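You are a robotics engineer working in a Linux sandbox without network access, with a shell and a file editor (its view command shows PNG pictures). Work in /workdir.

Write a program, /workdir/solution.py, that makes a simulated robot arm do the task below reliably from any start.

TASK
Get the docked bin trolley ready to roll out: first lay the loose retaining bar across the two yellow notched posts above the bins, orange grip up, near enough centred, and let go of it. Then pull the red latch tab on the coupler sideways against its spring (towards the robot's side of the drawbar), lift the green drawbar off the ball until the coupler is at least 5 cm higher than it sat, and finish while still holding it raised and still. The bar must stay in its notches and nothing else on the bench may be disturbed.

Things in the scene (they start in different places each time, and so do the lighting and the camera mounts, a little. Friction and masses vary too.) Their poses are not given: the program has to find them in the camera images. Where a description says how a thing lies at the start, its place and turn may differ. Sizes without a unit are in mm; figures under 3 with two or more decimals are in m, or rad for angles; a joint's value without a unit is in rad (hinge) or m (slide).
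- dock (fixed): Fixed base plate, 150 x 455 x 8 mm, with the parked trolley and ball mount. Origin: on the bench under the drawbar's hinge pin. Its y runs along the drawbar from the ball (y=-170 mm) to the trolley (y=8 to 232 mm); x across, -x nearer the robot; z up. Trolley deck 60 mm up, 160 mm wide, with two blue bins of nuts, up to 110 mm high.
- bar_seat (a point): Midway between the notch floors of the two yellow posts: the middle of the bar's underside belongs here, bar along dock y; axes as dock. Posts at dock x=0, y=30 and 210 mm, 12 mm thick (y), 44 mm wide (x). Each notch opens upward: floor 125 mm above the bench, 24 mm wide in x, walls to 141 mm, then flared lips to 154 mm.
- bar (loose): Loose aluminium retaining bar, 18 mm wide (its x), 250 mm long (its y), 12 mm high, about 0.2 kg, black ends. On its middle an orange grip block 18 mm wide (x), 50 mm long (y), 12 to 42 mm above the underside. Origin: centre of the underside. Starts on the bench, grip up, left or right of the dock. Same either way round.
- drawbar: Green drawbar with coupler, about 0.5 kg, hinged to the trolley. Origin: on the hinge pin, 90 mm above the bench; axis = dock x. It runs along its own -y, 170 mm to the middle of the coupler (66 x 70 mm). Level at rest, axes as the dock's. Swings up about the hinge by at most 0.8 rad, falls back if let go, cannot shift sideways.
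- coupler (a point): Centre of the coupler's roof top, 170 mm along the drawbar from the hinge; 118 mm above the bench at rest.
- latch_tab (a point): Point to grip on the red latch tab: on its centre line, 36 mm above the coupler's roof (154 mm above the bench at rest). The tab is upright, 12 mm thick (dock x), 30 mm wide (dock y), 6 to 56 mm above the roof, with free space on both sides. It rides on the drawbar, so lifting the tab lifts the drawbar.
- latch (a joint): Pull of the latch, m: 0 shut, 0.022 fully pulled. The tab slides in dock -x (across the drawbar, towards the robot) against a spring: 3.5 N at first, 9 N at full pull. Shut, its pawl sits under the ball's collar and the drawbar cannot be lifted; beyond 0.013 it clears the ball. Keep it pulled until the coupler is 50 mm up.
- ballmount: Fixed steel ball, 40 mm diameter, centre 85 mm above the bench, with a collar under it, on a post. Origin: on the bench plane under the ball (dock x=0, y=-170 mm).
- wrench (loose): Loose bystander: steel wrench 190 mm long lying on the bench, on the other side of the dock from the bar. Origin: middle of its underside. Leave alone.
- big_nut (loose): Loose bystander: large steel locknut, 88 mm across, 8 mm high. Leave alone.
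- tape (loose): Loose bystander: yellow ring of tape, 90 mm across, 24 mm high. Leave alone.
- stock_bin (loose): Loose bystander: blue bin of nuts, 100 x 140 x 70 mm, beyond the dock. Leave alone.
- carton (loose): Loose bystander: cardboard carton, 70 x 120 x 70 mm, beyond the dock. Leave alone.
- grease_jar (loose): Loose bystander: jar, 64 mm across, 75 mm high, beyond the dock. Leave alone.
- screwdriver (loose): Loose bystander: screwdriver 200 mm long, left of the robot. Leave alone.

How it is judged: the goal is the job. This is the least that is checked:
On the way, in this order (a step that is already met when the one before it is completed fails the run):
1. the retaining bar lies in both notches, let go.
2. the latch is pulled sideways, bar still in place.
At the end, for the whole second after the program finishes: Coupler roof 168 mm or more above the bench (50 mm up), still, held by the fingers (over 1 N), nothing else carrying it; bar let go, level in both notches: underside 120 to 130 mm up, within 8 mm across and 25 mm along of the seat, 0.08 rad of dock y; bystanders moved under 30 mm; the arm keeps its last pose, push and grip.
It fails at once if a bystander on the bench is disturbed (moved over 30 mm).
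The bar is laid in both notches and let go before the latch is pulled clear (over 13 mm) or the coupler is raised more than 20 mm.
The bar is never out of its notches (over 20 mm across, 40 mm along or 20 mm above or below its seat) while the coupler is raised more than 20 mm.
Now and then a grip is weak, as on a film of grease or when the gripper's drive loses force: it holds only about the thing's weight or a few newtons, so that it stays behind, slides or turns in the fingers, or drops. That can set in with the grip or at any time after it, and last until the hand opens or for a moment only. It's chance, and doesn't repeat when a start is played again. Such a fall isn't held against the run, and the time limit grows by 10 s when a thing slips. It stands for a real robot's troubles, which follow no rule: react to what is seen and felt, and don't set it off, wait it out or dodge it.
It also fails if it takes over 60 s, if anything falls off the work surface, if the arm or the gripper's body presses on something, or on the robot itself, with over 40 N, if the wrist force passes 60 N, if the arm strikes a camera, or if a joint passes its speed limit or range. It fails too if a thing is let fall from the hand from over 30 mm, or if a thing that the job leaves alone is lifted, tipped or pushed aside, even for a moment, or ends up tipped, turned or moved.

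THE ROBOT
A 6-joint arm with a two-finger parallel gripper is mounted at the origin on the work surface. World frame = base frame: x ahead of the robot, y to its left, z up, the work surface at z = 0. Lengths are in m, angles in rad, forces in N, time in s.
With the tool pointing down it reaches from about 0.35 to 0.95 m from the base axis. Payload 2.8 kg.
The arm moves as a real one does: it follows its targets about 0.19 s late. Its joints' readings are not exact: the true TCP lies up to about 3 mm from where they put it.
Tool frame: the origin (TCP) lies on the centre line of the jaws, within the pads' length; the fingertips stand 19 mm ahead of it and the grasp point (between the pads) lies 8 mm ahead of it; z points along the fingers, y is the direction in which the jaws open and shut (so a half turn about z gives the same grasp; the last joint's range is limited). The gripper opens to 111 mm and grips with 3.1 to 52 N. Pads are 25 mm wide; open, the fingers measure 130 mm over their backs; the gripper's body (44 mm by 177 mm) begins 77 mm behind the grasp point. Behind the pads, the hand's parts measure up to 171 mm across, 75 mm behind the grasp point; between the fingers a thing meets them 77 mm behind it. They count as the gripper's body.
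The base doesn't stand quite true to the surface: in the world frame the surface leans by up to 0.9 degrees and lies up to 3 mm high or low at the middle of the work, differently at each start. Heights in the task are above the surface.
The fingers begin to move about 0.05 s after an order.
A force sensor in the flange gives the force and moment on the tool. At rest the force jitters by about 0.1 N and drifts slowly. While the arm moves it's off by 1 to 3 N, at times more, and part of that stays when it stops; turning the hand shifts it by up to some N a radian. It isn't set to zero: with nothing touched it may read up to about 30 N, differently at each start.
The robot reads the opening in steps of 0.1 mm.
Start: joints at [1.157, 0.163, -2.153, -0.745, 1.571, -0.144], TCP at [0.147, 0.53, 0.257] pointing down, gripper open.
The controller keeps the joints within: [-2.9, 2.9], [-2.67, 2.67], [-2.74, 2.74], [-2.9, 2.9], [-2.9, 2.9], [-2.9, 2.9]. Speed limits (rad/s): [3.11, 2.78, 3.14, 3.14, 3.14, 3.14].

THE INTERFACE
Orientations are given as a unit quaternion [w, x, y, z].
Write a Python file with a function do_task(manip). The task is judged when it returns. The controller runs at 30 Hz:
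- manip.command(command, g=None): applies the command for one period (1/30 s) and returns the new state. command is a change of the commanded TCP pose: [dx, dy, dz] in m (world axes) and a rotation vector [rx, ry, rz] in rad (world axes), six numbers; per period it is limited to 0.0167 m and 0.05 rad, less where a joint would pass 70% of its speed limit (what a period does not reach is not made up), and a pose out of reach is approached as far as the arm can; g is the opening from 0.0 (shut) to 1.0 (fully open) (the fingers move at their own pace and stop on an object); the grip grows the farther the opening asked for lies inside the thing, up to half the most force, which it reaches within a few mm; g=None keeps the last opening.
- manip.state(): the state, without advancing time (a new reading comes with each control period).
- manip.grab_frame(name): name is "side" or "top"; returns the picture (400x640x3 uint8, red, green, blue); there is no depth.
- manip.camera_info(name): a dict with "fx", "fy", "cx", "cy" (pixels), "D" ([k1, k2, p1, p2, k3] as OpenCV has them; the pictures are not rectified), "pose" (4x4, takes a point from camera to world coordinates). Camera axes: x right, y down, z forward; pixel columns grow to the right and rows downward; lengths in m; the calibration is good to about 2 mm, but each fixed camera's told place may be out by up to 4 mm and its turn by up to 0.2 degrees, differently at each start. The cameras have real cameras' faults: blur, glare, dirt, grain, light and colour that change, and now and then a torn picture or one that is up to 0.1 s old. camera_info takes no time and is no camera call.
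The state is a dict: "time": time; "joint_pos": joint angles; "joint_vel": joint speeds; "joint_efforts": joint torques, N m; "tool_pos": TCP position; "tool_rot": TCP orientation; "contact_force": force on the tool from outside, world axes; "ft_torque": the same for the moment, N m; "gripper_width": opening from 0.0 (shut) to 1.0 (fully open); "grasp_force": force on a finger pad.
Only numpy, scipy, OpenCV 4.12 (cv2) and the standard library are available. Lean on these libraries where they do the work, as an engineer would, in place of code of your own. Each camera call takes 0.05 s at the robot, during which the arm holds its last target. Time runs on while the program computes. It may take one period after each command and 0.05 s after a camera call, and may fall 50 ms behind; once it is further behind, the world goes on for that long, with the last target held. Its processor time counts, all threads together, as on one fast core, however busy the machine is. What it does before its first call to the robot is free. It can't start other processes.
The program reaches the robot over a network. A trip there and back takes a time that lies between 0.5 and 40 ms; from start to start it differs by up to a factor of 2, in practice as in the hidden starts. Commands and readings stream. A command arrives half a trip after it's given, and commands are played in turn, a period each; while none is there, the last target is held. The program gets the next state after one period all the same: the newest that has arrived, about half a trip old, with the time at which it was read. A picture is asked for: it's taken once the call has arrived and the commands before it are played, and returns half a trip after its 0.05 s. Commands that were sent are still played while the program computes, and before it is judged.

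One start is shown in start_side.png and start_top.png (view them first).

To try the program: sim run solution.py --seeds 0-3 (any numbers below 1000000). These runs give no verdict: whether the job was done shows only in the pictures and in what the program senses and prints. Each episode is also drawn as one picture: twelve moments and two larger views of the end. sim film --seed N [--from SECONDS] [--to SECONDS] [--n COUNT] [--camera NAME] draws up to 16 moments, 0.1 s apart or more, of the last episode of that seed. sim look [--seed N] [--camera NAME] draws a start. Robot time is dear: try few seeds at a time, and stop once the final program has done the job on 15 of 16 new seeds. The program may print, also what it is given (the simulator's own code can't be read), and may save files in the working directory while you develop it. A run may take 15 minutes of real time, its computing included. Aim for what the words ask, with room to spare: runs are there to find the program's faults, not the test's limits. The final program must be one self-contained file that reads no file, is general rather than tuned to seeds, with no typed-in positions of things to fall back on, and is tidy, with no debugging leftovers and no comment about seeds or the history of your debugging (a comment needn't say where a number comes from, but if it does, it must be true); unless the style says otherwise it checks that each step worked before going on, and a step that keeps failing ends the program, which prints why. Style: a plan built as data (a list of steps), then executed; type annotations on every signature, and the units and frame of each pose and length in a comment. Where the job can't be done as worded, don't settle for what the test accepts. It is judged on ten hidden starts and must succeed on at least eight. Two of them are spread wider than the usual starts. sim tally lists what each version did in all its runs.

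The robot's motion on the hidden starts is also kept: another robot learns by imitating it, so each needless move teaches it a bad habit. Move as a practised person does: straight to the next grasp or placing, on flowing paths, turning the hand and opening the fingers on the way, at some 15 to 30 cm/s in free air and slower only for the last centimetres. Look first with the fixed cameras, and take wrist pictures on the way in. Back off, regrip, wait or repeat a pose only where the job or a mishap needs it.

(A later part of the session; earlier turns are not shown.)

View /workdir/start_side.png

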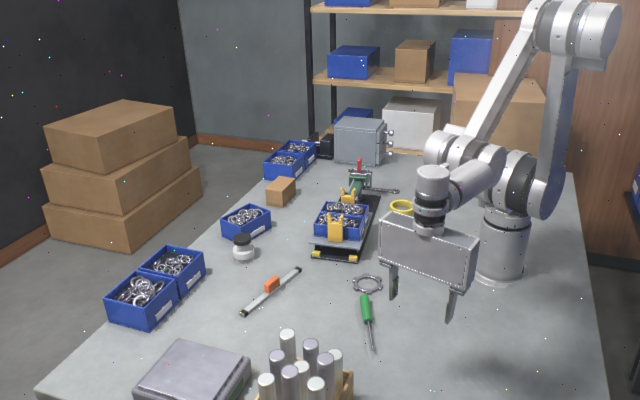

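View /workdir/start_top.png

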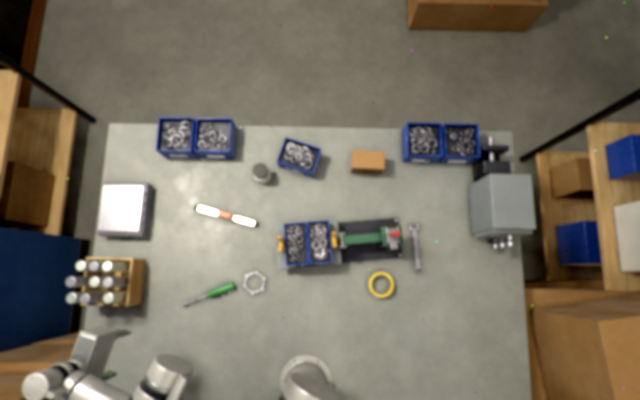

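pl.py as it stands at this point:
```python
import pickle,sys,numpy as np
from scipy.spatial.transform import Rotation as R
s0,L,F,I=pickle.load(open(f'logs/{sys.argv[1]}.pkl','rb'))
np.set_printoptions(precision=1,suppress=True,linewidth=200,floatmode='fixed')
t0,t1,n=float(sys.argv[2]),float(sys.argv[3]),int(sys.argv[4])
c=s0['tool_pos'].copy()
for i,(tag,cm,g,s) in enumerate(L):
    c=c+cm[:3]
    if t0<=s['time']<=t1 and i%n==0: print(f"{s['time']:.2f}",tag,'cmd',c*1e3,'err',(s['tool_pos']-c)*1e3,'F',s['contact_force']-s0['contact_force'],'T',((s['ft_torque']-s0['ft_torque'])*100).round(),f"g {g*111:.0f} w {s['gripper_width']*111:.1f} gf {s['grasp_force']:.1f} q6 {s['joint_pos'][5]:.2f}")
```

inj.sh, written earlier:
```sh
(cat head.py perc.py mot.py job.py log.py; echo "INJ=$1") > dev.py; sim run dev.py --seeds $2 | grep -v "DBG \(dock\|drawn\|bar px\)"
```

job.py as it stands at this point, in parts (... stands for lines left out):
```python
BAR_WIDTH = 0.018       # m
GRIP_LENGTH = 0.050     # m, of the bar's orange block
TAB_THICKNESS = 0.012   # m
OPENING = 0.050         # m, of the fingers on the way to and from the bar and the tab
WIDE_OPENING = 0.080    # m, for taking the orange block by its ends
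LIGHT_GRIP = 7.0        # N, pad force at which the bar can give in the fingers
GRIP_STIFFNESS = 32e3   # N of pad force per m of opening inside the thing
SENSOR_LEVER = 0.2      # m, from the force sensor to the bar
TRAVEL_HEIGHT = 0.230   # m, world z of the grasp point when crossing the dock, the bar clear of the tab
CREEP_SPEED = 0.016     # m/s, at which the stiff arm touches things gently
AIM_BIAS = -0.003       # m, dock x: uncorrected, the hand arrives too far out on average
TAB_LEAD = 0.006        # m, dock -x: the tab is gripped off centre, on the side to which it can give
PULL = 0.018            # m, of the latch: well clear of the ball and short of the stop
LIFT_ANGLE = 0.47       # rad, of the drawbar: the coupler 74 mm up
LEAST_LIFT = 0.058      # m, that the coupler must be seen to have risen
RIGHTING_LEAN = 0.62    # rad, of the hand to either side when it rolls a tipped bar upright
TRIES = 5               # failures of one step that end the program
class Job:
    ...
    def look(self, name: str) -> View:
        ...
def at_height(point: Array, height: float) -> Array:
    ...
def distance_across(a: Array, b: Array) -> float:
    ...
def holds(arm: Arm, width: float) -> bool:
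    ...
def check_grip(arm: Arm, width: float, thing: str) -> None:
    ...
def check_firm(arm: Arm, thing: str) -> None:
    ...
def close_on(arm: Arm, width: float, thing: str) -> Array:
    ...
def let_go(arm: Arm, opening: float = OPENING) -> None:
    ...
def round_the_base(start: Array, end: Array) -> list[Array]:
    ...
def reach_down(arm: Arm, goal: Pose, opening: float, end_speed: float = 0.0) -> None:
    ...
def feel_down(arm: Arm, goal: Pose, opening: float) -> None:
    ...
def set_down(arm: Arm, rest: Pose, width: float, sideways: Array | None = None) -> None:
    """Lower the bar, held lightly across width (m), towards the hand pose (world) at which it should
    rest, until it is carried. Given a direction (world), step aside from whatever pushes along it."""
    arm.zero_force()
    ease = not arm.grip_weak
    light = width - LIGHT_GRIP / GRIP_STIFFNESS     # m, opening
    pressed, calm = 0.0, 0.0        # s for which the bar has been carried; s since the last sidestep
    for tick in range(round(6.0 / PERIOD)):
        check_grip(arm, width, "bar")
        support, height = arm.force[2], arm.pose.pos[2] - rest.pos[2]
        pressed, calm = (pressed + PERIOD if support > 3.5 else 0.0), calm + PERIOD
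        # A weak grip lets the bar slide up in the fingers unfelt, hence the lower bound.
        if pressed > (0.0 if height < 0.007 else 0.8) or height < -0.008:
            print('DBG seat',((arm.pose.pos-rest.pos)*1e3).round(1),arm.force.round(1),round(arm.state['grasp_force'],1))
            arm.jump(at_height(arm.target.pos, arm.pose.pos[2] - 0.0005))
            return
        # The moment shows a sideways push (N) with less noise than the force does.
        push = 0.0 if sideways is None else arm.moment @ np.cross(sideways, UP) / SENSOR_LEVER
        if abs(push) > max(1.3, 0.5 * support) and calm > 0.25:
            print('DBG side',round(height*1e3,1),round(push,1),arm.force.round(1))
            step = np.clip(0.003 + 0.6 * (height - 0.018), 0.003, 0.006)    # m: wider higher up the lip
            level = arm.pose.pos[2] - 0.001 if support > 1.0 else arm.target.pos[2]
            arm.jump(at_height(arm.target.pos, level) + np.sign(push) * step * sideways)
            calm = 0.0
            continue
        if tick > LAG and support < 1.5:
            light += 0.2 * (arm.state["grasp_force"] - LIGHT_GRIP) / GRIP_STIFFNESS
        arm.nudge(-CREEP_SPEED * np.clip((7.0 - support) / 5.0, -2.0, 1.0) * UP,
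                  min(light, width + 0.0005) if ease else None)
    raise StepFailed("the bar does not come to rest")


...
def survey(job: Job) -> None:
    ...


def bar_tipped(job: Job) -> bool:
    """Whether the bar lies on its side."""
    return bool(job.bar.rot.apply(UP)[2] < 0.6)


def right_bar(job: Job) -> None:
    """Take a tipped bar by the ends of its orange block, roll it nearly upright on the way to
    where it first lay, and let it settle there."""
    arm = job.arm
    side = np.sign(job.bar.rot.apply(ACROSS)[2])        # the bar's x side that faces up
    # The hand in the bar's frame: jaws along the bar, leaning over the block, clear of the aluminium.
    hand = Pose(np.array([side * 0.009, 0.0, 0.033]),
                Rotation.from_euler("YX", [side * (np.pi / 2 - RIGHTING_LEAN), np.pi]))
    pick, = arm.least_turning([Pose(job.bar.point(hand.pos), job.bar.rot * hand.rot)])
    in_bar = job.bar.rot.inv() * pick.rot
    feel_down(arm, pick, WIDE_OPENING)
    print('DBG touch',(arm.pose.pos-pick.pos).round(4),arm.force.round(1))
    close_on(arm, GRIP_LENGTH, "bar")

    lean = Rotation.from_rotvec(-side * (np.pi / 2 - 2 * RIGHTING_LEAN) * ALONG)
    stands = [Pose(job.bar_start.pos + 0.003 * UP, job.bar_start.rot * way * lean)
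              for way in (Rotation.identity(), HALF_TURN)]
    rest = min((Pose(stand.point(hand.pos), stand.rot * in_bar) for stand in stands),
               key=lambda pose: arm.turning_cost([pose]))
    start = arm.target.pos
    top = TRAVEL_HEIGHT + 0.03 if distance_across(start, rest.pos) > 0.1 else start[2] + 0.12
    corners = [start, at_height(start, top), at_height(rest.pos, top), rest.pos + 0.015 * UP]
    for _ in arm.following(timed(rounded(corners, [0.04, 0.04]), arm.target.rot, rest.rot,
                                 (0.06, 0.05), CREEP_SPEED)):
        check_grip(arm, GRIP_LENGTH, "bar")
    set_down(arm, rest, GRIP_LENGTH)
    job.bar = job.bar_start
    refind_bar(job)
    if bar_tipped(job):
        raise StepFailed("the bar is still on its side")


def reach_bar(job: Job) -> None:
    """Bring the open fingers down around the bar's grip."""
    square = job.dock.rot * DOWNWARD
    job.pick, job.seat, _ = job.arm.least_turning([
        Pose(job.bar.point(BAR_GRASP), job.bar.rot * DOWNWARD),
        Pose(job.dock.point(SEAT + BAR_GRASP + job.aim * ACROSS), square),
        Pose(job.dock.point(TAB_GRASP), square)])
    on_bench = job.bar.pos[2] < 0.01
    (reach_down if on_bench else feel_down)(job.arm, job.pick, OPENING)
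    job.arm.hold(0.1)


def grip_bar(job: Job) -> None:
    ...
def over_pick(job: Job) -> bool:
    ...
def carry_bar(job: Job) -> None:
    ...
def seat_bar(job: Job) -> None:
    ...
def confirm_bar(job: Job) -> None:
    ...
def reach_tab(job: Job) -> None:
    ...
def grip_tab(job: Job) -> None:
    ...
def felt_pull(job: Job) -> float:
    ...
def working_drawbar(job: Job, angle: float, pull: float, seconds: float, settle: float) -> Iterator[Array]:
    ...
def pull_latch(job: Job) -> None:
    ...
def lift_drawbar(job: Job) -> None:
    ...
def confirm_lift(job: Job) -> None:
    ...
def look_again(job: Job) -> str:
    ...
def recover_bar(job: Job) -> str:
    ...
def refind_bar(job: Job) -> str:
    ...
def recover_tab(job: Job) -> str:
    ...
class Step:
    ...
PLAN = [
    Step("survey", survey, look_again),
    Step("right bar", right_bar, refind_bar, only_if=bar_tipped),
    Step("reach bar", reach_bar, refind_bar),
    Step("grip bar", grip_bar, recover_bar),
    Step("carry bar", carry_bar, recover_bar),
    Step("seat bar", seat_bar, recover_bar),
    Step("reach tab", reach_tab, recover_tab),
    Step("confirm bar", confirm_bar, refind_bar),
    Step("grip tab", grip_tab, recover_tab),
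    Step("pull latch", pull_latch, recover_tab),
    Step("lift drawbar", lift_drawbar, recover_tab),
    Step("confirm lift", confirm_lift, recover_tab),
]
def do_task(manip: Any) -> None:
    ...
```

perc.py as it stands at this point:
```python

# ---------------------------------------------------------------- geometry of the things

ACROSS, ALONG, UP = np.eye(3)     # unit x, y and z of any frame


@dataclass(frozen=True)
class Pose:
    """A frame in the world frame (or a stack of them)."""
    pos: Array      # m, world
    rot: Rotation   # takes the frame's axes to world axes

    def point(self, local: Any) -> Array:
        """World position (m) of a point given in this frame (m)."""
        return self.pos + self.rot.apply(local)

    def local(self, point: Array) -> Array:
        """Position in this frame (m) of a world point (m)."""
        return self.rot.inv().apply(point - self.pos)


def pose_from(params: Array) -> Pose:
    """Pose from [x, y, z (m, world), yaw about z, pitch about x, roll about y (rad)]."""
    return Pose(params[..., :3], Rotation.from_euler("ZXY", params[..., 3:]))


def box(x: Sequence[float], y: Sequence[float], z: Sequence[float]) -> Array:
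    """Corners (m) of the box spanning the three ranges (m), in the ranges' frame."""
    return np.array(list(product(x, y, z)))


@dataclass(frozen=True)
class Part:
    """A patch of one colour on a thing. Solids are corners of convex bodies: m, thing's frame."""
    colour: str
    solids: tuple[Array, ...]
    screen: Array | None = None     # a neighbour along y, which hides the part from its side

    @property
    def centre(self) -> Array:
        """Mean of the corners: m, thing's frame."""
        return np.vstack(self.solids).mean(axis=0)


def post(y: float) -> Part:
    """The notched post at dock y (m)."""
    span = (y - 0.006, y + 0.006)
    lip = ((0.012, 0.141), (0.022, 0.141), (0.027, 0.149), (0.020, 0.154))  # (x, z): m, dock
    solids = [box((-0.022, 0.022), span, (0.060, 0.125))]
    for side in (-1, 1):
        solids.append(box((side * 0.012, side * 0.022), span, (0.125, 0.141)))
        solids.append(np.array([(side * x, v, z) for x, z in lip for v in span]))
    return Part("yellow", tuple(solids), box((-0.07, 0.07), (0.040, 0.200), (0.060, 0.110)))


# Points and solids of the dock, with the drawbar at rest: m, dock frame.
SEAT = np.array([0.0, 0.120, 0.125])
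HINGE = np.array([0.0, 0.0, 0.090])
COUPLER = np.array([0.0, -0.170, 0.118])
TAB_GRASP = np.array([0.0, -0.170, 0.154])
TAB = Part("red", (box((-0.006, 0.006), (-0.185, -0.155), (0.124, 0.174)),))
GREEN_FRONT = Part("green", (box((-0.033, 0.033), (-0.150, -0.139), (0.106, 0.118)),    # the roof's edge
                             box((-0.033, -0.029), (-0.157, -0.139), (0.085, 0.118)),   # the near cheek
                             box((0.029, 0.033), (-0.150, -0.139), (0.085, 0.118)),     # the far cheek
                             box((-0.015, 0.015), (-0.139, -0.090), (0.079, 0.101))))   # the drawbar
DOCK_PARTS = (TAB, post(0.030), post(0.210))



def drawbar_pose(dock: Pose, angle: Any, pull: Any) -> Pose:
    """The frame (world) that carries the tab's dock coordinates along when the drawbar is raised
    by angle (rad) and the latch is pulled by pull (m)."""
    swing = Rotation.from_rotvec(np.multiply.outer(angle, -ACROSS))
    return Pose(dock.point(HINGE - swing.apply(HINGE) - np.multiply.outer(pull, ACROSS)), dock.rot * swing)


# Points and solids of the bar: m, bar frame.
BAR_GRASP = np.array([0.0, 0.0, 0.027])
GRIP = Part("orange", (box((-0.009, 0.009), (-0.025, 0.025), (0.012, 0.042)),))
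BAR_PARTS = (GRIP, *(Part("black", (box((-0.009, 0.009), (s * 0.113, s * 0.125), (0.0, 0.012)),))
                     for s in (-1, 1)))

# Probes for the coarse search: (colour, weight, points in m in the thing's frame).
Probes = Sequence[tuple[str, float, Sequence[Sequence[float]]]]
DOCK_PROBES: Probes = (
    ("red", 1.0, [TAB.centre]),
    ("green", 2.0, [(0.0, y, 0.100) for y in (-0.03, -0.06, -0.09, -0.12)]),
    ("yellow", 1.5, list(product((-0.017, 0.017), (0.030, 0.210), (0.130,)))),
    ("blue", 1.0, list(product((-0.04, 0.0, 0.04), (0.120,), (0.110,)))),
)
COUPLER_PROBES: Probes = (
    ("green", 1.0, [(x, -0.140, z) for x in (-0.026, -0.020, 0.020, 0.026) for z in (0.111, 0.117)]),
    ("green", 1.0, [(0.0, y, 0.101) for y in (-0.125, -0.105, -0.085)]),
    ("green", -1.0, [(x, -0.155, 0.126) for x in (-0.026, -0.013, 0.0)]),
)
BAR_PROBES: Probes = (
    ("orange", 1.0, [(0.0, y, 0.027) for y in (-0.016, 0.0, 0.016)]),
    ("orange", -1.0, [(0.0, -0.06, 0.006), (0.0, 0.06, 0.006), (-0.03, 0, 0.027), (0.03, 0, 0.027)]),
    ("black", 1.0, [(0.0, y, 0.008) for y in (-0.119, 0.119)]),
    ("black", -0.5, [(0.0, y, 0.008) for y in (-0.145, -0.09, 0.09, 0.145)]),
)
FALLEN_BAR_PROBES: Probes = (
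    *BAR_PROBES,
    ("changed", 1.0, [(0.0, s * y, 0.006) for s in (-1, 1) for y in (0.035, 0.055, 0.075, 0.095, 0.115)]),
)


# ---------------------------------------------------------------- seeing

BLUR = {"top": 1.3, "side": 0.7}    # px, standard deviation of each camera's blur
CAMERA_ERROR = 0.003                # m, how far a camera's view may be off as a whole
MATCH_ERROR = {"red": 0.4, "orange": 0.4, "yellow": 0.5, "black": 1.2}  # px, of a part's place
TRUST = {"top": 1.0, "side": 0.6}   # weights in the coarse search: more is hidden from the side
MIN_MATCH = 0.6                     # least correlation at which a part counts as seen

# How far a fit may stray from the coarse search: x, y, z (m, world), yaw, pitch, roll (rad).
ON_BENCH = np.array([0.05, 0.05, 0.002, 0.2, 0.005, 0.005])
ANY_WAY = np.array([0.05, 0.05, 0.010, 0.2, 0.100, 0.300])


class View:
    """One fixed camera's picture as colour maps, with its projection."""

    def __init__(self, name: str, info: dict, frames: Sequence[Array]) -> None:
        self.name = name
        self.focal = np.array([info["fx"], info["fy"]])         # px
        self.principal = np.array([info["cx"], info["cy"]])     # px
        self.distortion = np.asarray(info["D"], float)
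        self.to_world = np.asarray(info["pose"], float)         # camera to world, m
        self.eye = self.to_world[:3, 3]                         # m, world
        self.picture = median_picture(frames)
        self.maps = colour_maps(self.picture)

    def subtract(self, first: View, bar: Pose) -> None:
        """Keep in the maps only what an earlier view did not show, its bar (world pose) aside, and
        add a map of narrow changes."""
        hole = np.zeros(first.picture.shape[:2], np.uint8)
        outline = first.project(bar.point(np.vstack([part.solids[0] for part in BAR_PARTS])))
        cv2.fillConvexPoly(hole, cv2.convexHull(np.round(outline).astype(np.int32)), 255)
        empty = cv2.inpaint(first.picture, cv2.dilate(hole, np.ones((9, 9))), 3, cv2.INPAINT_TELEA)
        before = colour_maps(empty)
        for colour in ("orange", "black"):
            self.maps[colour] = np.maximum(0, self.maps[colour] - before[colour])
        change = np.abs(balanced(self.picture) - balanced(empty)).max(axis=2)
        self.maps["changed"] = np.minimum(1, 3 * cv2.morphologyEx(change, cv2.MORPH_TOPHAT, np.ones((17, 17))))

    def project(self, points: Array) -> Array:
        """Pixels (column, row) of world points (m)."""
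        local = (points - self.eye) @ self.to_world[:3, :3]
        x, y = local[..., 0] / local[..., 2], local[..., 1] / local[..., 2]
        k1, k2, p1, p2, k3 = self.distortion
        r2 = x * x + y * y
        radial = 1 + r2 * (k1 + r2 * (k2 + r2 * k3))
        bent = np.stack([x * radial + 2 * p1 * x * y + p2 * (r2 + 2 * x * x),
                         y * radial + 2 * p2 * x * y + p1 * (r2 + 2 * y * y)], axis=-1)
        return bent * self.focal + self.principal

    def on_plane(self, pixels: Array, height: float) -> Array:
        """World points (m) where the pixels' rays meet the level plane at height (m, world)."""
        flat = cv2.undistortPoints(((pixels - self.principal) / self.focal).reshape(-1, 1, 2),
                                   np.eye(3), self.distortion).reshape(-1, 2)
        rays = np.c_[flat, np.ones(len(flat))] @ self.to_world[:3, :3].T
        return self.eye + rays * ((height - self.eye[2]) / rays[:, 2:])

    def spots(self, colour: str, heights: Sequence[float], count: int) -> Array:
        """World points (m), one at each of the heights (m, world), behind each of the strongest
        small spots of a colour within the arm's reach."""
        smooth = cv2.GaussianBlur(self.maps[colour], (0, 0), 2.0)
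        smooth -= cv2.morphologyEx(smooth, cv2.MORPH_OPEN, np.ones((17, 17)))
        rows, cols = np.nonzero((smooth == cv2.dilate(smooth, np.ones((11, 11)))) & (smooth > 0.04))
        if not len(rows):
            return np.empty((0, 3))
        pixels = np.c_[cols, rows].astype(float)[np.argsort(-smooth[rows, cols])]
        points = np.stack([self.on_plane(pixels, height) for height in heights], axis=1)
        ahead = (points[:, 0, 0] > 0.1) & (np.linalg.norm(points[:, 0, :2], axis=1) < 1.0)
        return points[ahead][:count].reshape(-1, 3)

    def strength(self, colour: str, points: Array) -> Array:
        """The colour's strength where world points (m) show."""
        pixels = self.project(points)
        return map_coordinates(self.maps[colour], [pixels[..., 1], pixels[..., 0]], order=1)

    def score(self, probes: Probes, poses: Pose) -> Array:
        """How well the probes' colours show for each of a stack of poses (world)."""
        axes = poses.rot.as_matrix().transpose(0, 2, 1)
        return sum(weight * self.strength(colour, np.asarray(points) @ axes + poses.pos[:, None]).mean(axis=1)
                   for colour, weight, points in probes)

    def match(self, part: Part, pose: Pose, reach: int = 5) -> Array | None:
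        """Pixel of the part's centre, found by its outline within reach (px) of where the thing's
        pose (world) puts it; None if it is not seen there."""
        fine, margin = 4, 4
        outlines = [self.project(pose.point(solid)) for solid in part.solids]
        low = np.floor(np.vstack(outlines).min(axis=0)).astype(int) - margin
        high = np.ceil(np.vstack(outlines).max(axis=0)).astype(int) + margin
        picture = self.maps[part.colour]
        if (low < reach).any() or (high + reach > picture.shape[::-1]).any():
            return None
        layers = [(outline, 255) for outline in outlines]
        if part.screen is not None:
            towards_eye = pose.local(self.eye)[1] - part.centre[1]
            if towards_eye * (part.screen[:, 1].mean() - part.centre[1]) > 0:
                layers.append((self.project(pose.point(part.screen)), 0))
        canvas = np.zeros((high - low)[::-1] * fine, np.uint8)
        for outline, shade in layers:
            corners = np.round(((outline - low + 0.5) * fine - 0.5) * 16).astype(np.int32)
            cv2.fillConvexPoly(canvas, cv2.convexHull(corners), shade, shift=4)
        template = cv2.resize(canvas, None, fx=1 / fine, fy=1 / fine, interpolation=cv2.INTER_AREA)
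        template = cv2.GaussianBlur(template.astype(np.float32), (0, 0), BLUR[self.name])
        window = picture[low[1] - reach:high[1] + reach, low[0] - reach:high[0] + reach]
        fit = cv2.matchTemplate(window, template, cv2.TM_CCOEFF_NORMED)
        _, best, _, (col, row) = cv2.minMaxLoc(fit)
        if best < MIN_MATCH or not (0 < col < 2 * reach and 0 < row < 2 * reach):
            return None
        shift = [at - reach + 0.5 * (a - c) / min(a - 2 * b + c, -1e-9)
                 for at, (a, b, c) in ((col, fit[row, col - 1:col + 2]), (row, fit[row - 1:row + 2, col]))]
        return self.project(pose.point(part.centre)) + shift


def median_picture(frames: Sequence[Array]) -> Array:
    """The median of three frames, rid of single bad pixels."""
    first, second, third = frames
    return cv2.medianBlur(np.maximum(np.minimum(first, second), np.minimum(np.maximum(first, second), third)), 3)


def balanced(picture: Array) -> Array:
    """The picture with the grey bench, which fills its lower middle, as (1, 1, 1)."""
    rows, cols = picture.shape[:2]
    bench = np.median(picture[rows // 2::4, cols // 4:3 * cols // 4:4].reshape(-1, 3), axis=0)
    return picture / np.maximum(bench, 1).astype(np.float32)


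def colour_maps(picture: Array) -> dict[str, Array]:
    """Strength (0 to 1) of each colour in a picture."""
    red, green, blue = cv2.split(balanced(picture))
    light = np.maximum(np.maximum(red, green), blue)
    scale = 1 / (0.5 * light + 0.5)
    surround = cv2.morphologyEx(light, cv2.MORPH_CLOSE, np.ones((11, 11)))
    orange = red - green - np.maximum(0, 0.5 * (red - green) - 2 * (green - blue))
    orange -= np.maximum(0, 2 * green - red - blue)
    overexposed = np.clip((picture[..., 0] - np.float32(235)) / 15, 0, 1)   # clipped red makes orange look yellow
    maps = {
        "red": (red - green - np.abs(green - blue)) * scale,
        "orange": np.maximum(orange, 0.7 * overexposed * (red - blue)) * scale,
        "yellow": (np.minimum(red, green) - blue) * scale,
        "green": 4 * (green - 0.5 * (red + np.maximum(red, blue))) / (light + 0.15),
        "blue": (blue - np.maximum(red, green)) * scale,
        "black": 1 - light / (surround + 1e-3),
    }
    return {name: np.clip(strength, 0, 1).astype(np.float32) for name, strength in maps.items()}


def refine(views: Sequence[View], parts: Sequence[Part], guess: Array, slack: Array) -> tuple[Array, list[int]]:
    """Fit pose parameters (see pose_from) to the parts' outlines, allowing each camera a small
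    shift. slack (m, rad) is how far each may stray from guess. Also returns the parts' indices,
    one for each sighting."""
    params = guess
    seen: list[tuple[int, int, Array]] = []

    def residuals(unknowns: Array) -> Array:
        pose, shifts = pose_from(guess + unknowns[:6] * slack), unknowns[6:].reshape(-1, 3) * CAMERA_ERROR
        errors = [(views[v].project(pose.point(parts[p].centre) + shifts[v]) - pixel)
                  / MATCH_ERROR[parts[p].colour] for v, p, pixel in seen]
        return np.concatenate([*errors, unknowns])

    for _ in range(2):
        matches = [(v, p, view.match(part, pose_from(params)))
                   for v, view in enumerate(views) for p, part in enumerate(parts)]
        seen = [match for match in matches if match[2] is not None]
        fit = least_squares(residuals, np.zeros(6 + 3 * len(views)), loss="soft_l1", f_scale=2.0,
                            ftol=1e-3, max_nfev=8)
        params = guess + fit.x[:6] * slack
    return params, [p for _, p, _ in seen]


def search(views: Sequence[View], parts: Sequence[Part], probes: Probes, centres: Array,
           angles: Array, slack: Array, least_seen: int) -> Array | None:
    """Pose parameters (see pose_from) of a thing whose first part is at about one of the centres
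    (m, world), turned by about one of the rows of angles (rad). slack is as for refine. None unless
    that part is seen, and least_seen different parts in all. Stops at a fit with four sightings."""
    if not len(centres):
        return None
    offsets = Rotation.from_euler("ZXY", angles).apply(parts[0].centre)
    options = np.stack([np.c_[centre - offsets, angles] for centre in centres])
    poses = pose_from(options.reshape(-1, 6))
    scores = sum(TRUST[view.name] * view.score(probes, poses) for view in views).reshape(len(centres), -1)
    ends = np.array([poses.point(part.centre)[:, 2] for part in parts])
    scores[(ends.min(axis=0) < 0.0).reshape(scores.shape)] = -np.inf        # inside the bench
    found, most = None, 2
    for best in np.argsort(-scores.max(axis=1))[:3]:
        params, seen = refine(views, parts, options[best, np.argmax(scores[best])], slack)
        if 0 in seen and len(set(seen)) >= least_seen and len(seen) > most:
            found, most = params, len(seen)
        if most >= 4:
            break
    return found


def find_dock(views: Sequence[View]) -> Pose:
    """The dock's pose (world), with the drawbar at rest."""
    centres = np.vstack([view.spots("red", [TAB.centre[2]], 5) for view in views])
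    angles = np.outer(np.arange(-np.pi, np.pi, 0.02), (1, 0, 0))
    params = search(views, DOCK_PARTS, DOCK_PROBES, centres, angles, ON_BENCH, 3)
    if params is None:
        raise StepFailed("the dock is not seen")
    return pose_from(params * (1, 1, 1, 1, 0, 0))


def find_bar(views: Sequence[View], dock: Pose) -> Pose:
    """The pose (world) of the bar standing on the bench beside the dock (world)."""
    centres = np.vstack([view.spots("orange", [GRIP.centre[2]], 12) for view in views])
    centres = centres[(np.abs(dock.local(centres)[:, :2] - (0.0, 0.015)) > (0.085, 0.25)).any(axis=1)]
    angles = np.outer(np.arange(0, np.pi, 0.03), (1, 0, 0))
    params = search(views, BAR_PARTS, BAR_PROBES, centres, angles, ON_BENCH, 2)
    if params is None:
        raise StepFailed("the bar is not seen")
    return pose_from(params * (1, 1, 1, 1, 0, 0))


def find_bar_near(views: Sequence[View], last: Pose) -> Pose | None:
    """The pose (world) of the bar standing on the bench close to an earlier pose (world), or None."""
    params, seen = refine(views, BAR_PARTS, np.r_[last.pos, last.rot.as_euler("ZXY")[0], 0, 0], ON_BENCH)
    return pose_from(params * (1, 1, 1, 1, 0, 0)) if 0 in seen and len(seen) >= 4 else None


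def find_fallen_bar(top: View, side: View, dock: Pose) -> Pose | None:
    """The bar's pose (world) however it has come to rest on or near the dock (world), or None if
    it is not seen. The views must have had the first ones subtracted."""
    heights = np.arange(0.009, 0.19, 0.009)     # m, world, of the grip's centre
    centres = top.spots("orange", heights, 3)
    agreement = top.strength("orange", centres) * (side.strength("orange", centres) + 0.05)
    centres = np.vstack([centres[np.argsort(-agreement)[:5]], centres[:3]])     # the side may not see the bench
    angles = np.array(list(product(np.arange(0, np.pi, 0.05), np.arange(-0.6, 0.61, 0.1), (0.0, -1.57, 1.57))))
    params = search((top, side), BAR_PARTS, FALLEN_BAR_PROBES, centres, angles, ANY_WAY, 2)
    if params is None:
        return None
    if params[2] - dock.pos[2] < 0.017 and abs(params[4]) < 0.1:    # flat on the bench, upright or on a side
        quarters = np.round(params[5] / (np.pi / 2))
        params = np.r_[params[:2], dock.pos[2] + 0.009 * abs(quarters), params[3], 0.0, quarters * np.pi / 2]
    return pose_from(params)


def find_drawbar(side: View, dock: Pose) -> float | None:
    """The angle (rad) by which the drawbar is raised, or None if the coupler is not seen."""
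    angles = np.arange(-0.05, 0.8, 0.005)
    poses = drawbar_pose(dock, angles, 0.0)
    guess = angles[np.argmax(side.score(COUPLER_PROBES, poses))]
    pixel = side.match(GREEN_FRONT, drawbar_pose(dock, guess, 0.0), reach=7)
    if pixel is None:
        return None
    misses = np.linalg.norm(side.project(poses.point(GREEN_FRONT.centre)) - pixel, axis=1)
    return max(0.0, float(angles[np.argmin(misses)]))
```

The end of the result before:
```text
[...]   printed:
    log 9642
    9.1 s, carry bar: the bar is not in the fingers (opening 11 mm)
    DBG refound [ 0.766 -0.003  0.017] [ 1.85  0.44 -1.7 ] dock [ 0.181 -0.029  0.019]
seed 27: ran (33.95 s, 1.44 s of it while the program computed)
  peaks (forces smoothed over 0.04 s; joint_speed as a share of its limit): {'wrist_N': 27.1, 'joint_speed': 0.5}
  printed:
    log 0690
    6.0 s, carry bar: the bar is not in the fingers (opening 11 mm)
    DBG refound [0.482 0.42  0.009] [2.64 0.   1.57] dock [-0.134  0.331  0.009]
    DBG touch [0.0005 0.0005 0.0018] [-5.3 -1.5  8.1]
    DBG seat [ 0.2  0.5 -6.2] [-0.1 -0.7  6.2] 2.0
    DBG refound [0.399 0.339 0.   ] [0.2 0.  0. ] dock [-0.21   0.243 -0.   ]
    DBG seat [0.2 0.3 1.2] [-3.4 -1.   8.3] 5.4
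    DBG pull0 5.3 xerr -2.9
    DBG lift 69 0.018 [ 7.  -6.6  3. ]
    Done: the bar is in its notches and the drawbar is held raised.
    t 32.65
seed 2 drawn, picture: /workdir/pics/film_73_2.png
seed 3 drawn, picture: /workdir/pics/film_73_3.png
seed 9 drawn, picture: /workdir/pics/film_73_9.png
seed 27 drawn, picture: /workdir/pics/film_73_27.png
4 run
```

```bash
cd /workdir; python3 pl.py 4720 4.3 12 9 | cut -c1-140; python3 - <<'E'
import pickle,cv2,numpy as np
s0,L,F,I=pickle.load(open('logs/f12_9642.pkl','rb'))
cv2.imwrite('Z.png',np.hstack([cv2.resize(F[6][2][120:270,220:400],None,fx=5,fy=5,interpolation=2),cv2.resize(F[9][2][150:300,200:380],None,fx=5,fy=5,interpolation=2)])[...,::-1])
E
```

View /workdir/Z.png

View /workdir/pics/film_73_3.png

```text
4.33 grip_bar cmd [532.7 368.5  35.3] err [ 0.7 -0.3  2.0] F [-0.4 -0.0  0.6] T [ 4.0 10.0 -0.0] g 0 w 28.7 gf 0.2 q6 -0.82
4.62 carry_bar cmd [532.7 368.5  40.7] err [ 1.3 -0.0 -3.5] F [-0.9 -0.7  6.6] T [-20.0  33.0  -0.0] g 19 w 17.9 gf 26.0 q6 -0.82
4.92 recover cmd [532.7 368.5  53.9] err [ 2.9  1.0 -1.9] F [-0.9 -0.5 -0.3] T [ 2.0  8.0 -1.0] g 19 w 19.0 gf 0.2 q6 -0.82
5.22 recover cmd [532.7 368.5  49.1] err [2.7 0.9 7.7] F [ 0.6 -0.2  0.6] T [  0.0 -10.0  -1.0] g 19 w 19.0 gf 0.3 q6 -0.82
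5.53 recover cmd [532.7 368.5  50.7] err [2.4 0.6 1.6] F [-6.2 -5.1 36.7] T [-103.0  130.0   -4.0] g 0 w 17.9 gf 26.1 q6 -0.82
5.83 recover cmd [532.7 368.5  57.6] err [ 0.9 -0.1 -5.2] F [ 0.7 -0.1  2.3] T [  8.0 -12.0  -1.0] g 0 w 17.9 gf 26.0 q6 -0.82
6.12 recover cmd [532.7 368.5  52.8] err [-0.2 -0.7  1.6] F [ 0.3  0.2 -2.4] T [ 2.0 -1.0  1.0] g 0 w 17.9 gf 26.0 q6 -0.82
6.42 recover cmd [532.7 368.5  48.0] err [ 0.4 -0.3  6.0] F [ 0.1 -0.1 -2.1] T [ 3.0 -1.0 -0.0] g 0 w 17.9 gf 26.0 q6 -0.82
6.72 recover cmd [532.7 368.5  54.2] err [ 1.7  0.3 -1.8] F [-5.3 -4.2 30.2] T [-87.0 115.0  -3.0] g 0 w 17.9 gf 26.1 q6 -0.82
7.03 recover cmd [532.7 368.5  55.2] err [-0.0 -0.3 -1.5] F [-0.0  0.1 -2.2] T [ 3.0  1.0 -1.0] g 0 w 17.9 gf 26.0 q6 -0.82
7.33 recover cmd [532.7 368.5  50.4] err [-0.2  0.5  4.4] F [-0.4 -0.3 -2.2] T [ 2.0 -0.0 -1.0] g 0 w 17.9 gf 26.0 q6 -0.82
7.62 recover cmd [532.7 368.5  48.8] err [0.9 1.0 3.7] F [-5.7 -4.8 33.2] T [-93.0 123.0  -4.0] g 0 w 17.9 gf 26.1 q6 -0.82
7.92 recover cmd [532.7 368.5  57.5] err [ 0.6  0.9 -5.0] F [1.6 0.3 8.1] T [ 11.0 -31.0  -1.0] g 0 w 17.9 gf 26.0 q6 -0.82
8.22 recover cmd [532.7 368.5  53.1] err [-0.3  0.4  1.6] F [-0.3 -0.5 -2.6] T [ 1.0  1.0 -1.0] g 0 w 17.9 gf 26.0 q6 -0.82
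8.53 recover cmd [532.7 368.5  48.3] err [-0.5  0.3  5.6] F [-0.1 -0.5 -2.6] T [ 0.0  3.0 -0.0] g 0 w 17.9 gf 26.0 q6 -0.82
8.82 recover cmd [532.7 368.5  53.1] err [ 1.6  1.4 -0.7] F [-3.8 -4.0 24.0] T [-72.0  97.0  -3.0] g 0 w 17.9 gf 26.1 q6 -0.82
9.12 recover cmd [532.7 368.5  54.7] err [ 0.3  0.8 -1.2] F [ 0.2 -0.7 -2.6] T [ 2.0  1.0 -1.0] g 0 w 17.9 gf 26.0 q6 -0.82
9.43 recover cmd [532.7 368.5  49.9] err [0.6 0.9 4.8] F [-0.2 -0.7 -2.6] T [ 2.0  1.0 -0.0] g 0 w 17.9 gf 26.0 q6 -0.82
9.72 recover cmd [532.7 368.5  47.9] err [1.7 1.5 4.5] F [-4.8 -4.6 31.2] T [-88.0 121.0  -2.0] g 0 w 17.9 gf 26.1 q6 -0.82
10.03 recover cmd [532.7 368.5  56.5] err [ 1.6  1.4 -4.0] F [1.7 1.3 9.5] T [ 11.0 -34.0  -1.0] g 0 w 17.9 gf 26.0 q6 -0.82
10.32 recover cmd [532.7 368.5  52.3] err [0.6 0.9 2.2] F [ 0.2 -0.5 -3.0] T [ 2.0  2.0 -1.0] g 0 w 17.9 gf 26.0 q6 -0.82
10.62 recover cmd [532.7 368.5  47.5] err [0.4 0.8 6.3] F [ 0.3 -0.2 -2.6] T [ 1.0  2.0 -1.0] g 0 w 17.9 gf 26.0 q6 -0.82
10.93 recover cmd [532.7 368.5  52.3] err [2.0 1.6 0.1] F [-5.1 -5.3 32.4] T [-95.0 118.0  -5.0] g 18 w 17.9 gf 26.1 q6 -0.82
11.22 recover cmd [532.7 368.5  52.5] err [ 0.6  0.9 -0.1] F [ 0.7 -0.2  0.7] T [ 10.0 -13.0  -0.0] g 18 w 18.0 gf 7.3 q6 -0.82
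11.53 recover cmd [532.7 368.5  47.7] err [0.5 0.9 4.7] F [0.4 0.3 1.6] T [ 13.0 -12.0  -0.0] g 18 w 18.0 gf 7.0 q6 -0.82
11.82 recover cmd [532.7 368.5  45.3] err [0.7 1.0 5.1] F [-0.2  0.2 15.4] T [16.0 15.0 -0.0] g 18 w 18.0 gf 7.5 q6 -0.82
```

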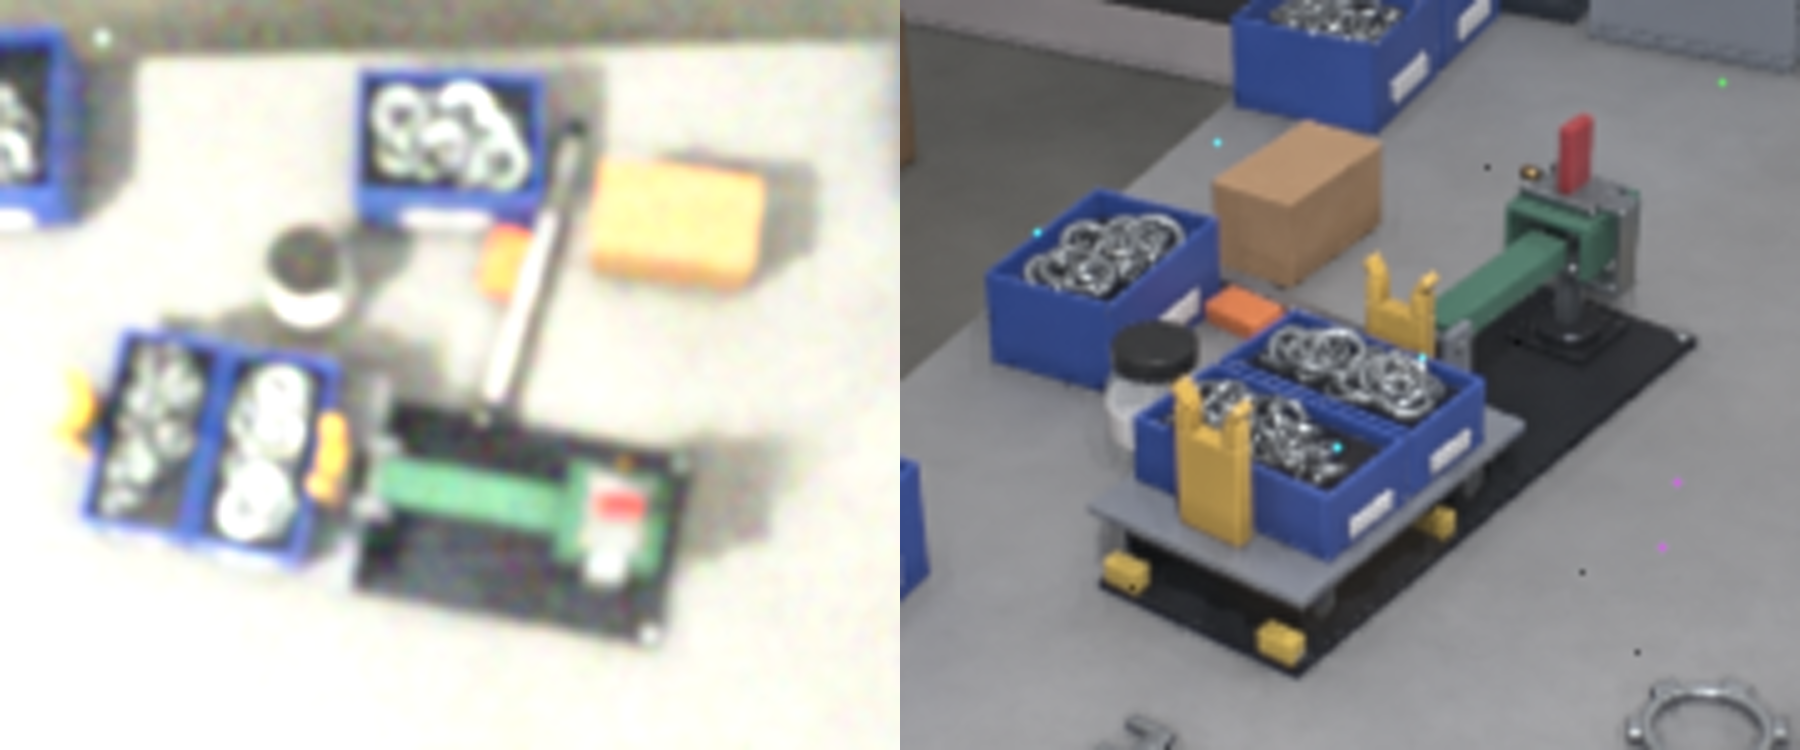

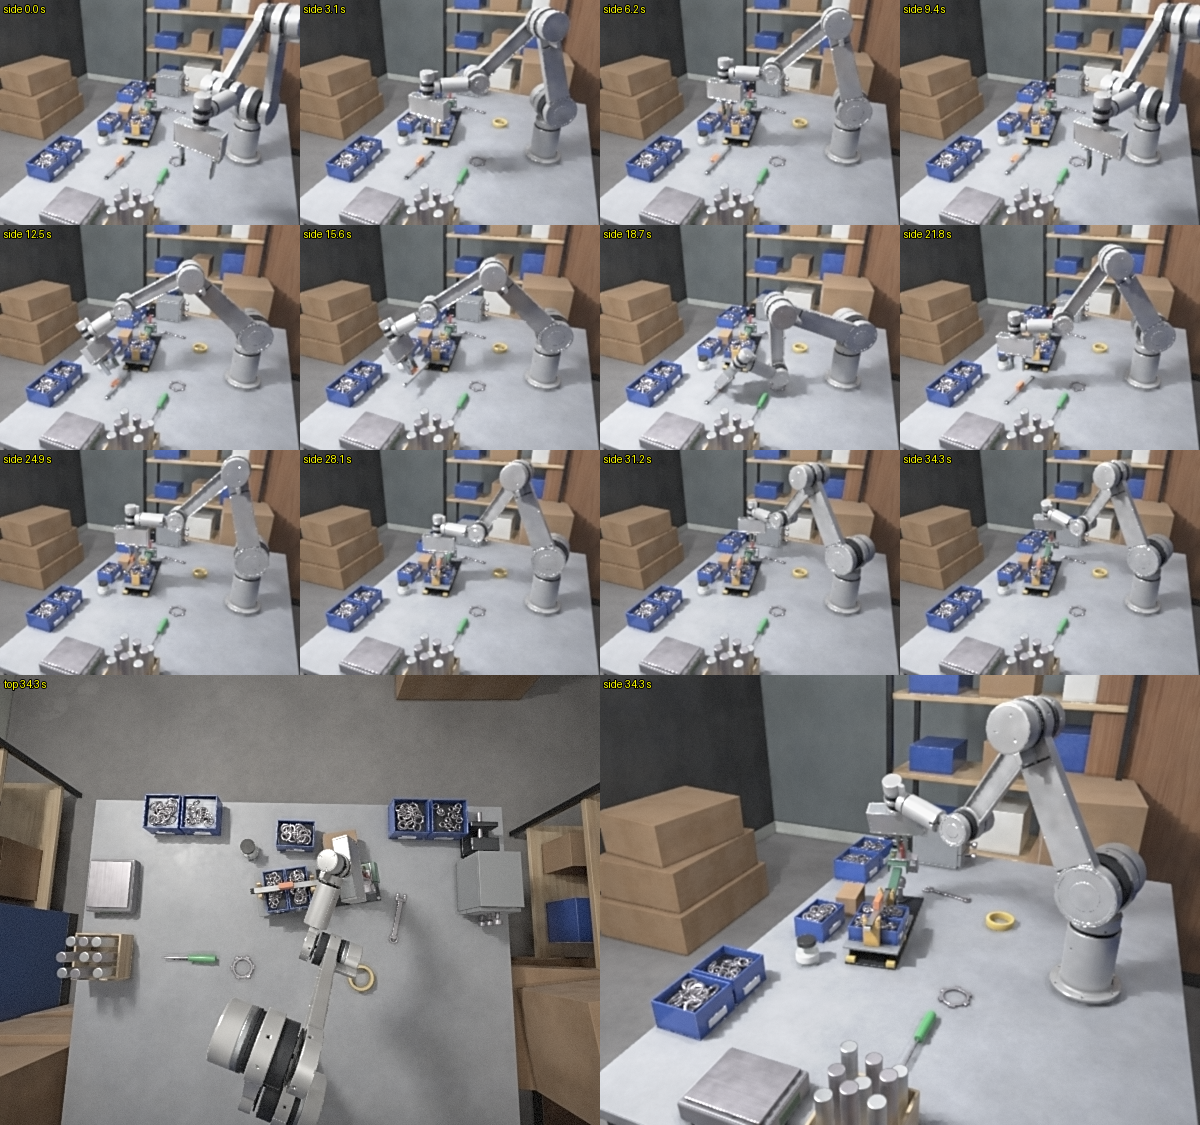

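```bash
cd /workdir; python3 - <<'E'
s=open('job.py').read()
def rep(a,b,new):
    global s
    i=s.index(a);j=s.index(b,i+1);s=s[:i]+new+s[j:]
rep("    ease = not arm.grip_weak","            print('DBG seat'",'''    ease = False                    # a grip that is weak already is not eased
    light = min(width, arm.gap + 0.0001) - LIGHT_GRIP / GRIP_STIFFNESS      # m, opening
    pressed, calm = 0.0, 0.0        # s since the last sidestep: with the bar carried, and in all
    for tick in range(round(6.0 / PERIOD)):
        check_grip(arm, width, "bar")
        support, height = arm.force[2], arm.pose.pos[2] - rest.pos[2]
        pressed, calm = pressed + PERIOD * (support > 3.5), calm + PERIOD
        ease |= not arm.grip_weak
        # Support higher up may be a lip's and has to last. A weak grip lets the bar slide up
        # in the fingers unfelt, hence the lower bound on the height.
        at_rest = support > 3.5 and (sideways is None or height < 0.007 or pressed > 0.5)
        if at_rest or height < -0.008:
''')
s=s.replace("            calm = 0.0\n","            pressed, calm = 0.0, 0.0\n").replace("/ 5.0, -2.0, 1.0)","/ 5.0, -0.5, 1.0)")
s=s.replace('''def right_bar(''','''def check_room(job: Job, hand: Pose) -> None:
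    """Fail if the hand at this pose (world) would be inside the dock or among the things beyond it."""
    points = job.dock.local(hand.point(HAND_POINTS))
    for solid in OBSTACLES:
        if ((points > solid.min(axis=0)) & (points < solid.max(axis=0))).all(axis=1).any():
            raise StepFailed("the bar has fallen where the hand has no room to take it")


def right_bar(''')
s=s.replace("    in_bar = job","    check_room(job, pick)\n    in_bar = job")
s=s.replace("    on_bench = job.bar.pos[2] < 0.01\n    (reach_down if on_bench else feel_down)(job.arm, job.pick, OPENING)\n",'''    if np.linalg.norm(job.bar.pos - job.bar_start.pos) < 0.03:
        reach_down(job.arm, job.pick, OPENING)
    else:
        check_room(job, job.pick)
        feel_down(job.arm, job.pick, OPENING)
''')
s=s.replace('''

@dataclass
class Job''','''
# Points of the hand (m, tool axes from the grasp point): between the pads, on its body, on the wrist.
HAND_POINTS = np.array([(0.0, 0.0, 0.0),
                        *product((-0.022, 0.022), np.linspace(-0.088, 0.088, 9), (-0.077, -0.11, -0.14)),
                        *product((-0.035, 0.035), (-0.035, 0.035), (-0.17, -0.2))])
# Where they must not be (m, dock frame): trolley, posts, drawbar, tab, and the ground beyond the dock.
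OBSTACLES = (box((-0.08, 0.08), (0.0, 0.2), (0.0, 0.11)),
             box((-0.027, 0.027), (0.024, 0.036), (0.0, 0.154)),
             box((-0.027, 0.027), (0.204, 0.216), (0.0, 0.154)),
             box((-0.05, 0.035), (-0.205, 0.0), (0.0, 0.118)),
             TAB.solids[0],
             box((0.06, 0.4), (-0.25, 0.28), (0.0, 0.075)))


@dataclass
class Job''')
open('job.py','w').write(s)
s=open('perc.py').read()
s=s.replace('''        if 0 in seen and len(set(seen)) >= least_seen and len(seen) > most:''','''        lowest = min(pose_from(params).point(part.centre)[2] for part in parts)
        if 0 in seen and len(set(seen)) >= least_seen and len(seen) > most and lowest > -0.012:''')
open('perc.py','w').write(s)
E
sh inj.sh "{'4720':('carry_bar',.1,19,.7),'9642':('carry_bar',2.3,20,.25),'2555':('lift_drawbar',.6,11.98,9),'0690':('lift_drawbar',1.3,25,.3),'3958':('carry_bar',3.0,20,.25),'8269':('pull_latch',.3,11.9,9)}" 1,2,3,5,9,27
```

```text
seed 1: ran (17.12 s, 0.42 s of it while the program computed)
  peaks (forces smoothed over 0.04 s; joint_speed as a share of its limit): {'wrist_N': 25.62, 'joint_speed': 0.52}
  printed:
    log 8269
    DBG seat [0.4 0.5 1.3] [-2.7 -0.5 10.7] 7.1
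    DBG pull0 9.4 xerr 1.4
    11.5 s, pull latch: the grip on the tab is weak
    DBG tab 0.009999999999999967
    DBG pull0 7.3 xerr -0.1
    DBG lift 74 0.0181 [ 8.9  1.6 -9.5]
    Done: the bar is in its notches and the drawbar is held raised.
    t 15.8167
seed 2: ran (18.7 s, 0.36 s of it while the program computed)
  peaks (forces smoothed over 0.04 s; joint_speed as a share of its limit): {'wrist_N': 33.79, 'joint_speed': 0.22}
  printed:
    log 4720
    4.1 s, carry bar: the grip on the bar is weak
    DBG seat [ 1.5  0.2 17. ] [-3.  -2.9 31. ] 26.1
    DBG side 16.7 -1.5 [-2.   0.8  2.4]
    DBG side 11.3 -9.7 [-9.9  2.1 15.2]
    DBG seat [-5.6  1.3 -5.4] [-3.4  0.7 12.5] 6.6
    DBG pull0 7.3 xerr -6.7
    DBG lift 74 0.0178 [ 7.7 -0.8 -8.3]
    Done: the bar is in its notches and the drawbar is held raised.
    t 17.4
seed 3: ran (22.2 s, 0.35 s of it while the program computed)
  peaks (forces smoothed over 0.04 s; joint_speed as a share of its limit): {'wrist_N': 35.01, 'joint_speed': 0.25}
  printed:
    log 2555
    4.3 s, carry bar: the grip on the bar is weak
    DBG seat [ 4.4  1.4 22.2] [-2.2 -0.2  3.9] 14.2
    DBG seat [ 0.3  0.3 -1.4] [-0.9  1.   6.3] 2.3
    DBG pull0 5.3 xerr -2.6
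    15.1 s, lift drawbar: the grip on the tab is weak
    DBG tab 0.014999999999999972
    DBG pull0 5.3 xerr -3.0
    DBG lift 73 0.0178 [ 8.   1.5 -3.8]
    Done: the bar is in its notches and the drawbar is held raised.
    t 20.9
seed 5: ran (16.75 s, 0.12 s of it while the program computed)
  peaks (forces smoothed over 0.04 s; joint_speed as a share of its limit): {'wrist_N': 27.28, 'joint_speed': 0.26}
  printed:
    log 3958
    DBG seat [ 2.   0.7 24.8] [-0.4 -3.4 12.5] 5.2
    DBG pull0 5.3 xerr -2.6
    DBG lift 70 0.0181 [ 7.4 -2.8 -1.6]
    Done: the bar is in its notches and the drawbar is held raised.
    t 15.45
seed 9: ran (47.93 s, 1.02 s of it while the program computed)
  peaks (forces smoothed over 0.04 s; joint_speed as a share of its limit): {'wrist_N': 55.5, 'joint_speed': 0.5}
  printed:
    log 9642
    8.3 s, carry bar: the bar is not in the fingers (opening 11 mm)
    DBG refound [0.605 0.052 0.095] [ 0.22  0.49 -0.21] dock [ 0.011 -0.008  0.097]
    15.9 s, grip bar: the bar is not in the fingers (opening 26 mm)
    16.1 s, grip bar: the hand ran into something
    DBG refound [0.606 0.048 0.091] [ 0.2   0.46 -0.24] dock [ 0.013 -0.012  0.093]
    19.5 s, reach bar: the bar has fallen where the hand has no room to take it
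    DBG refound [0.623 0.049 0.11 ] [ 0.37  0.62 -1.28] dock [ 0.03  -0.008  0.112]
    DBG touch [0.0004 0.0003 0.0002] [ 0.9 -1.6  0.1]
    DBG seat [ 0.2  0.2 -8.2] [-1.7  1.7  8.8] 3.0
    DBG refound [ 0.514 -0.341 -0.001] [2.9 0.  0. ] dock [ 0.003 -0.412  0.001]
    DBG seat [0.6 0.4 2.2] [-3.3 -0.7 12.1] 8.3
    DBG pull0 3.3 xerr -5.1
    DBG lift 73 0.0178 [ 7.8 -3.2 -3.8]
    Done: the bar is in its notches and the drawbar is held raised.
    t 46.5583
seed 27: ran (20.57 s, 0.18 s of it while the program computed)
  peaks (forces smoothed over 0.04 s; joint_speed as a share of its limit): {'wrist_N': 36.54, 'joint_speed': 0.32}
  printed:
    log 0690
    DBG seat [0.3 0.5 1.3] [-3.9 -0.9 10.2] 6.8
    DBG pull0 5.3 xerr -2.8
    DBG lift 69 0.0184 [ 5.7 -6.2  0.1]
    12.9 s, confirm lift: the tab is not in the fingers (opening 25 mm)
    DBG tab 0.42499999999999977
    14.8 s, grip tab: the tab is not in the fingers (opening 0 mm)
    DBG tab 0.22499999999999987
    DBG pull0 0.0 xerr -8.9
    DBG lift 69 0.0174 [12.7 -4.1  0.4]
    Done: the bar is in its notches and the drawbar is held raised.
    t 19.2667
seed 1 drawn, picture: /workdir/pics/film_79_1.png
seed 2 drawn, picture: /workdir/pics/film_79_2.png
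seed 3 drawn, picture: /workdir/pics/film_79_3.png
seed 5 drawn, picture: /workdir/pics/film_79_5.png
seed 9 drawn, picture: /workdir/pics/film_79_9.png
seed 27 drawn, picture: /workdir/pics/film_79_27.png
6 run
```

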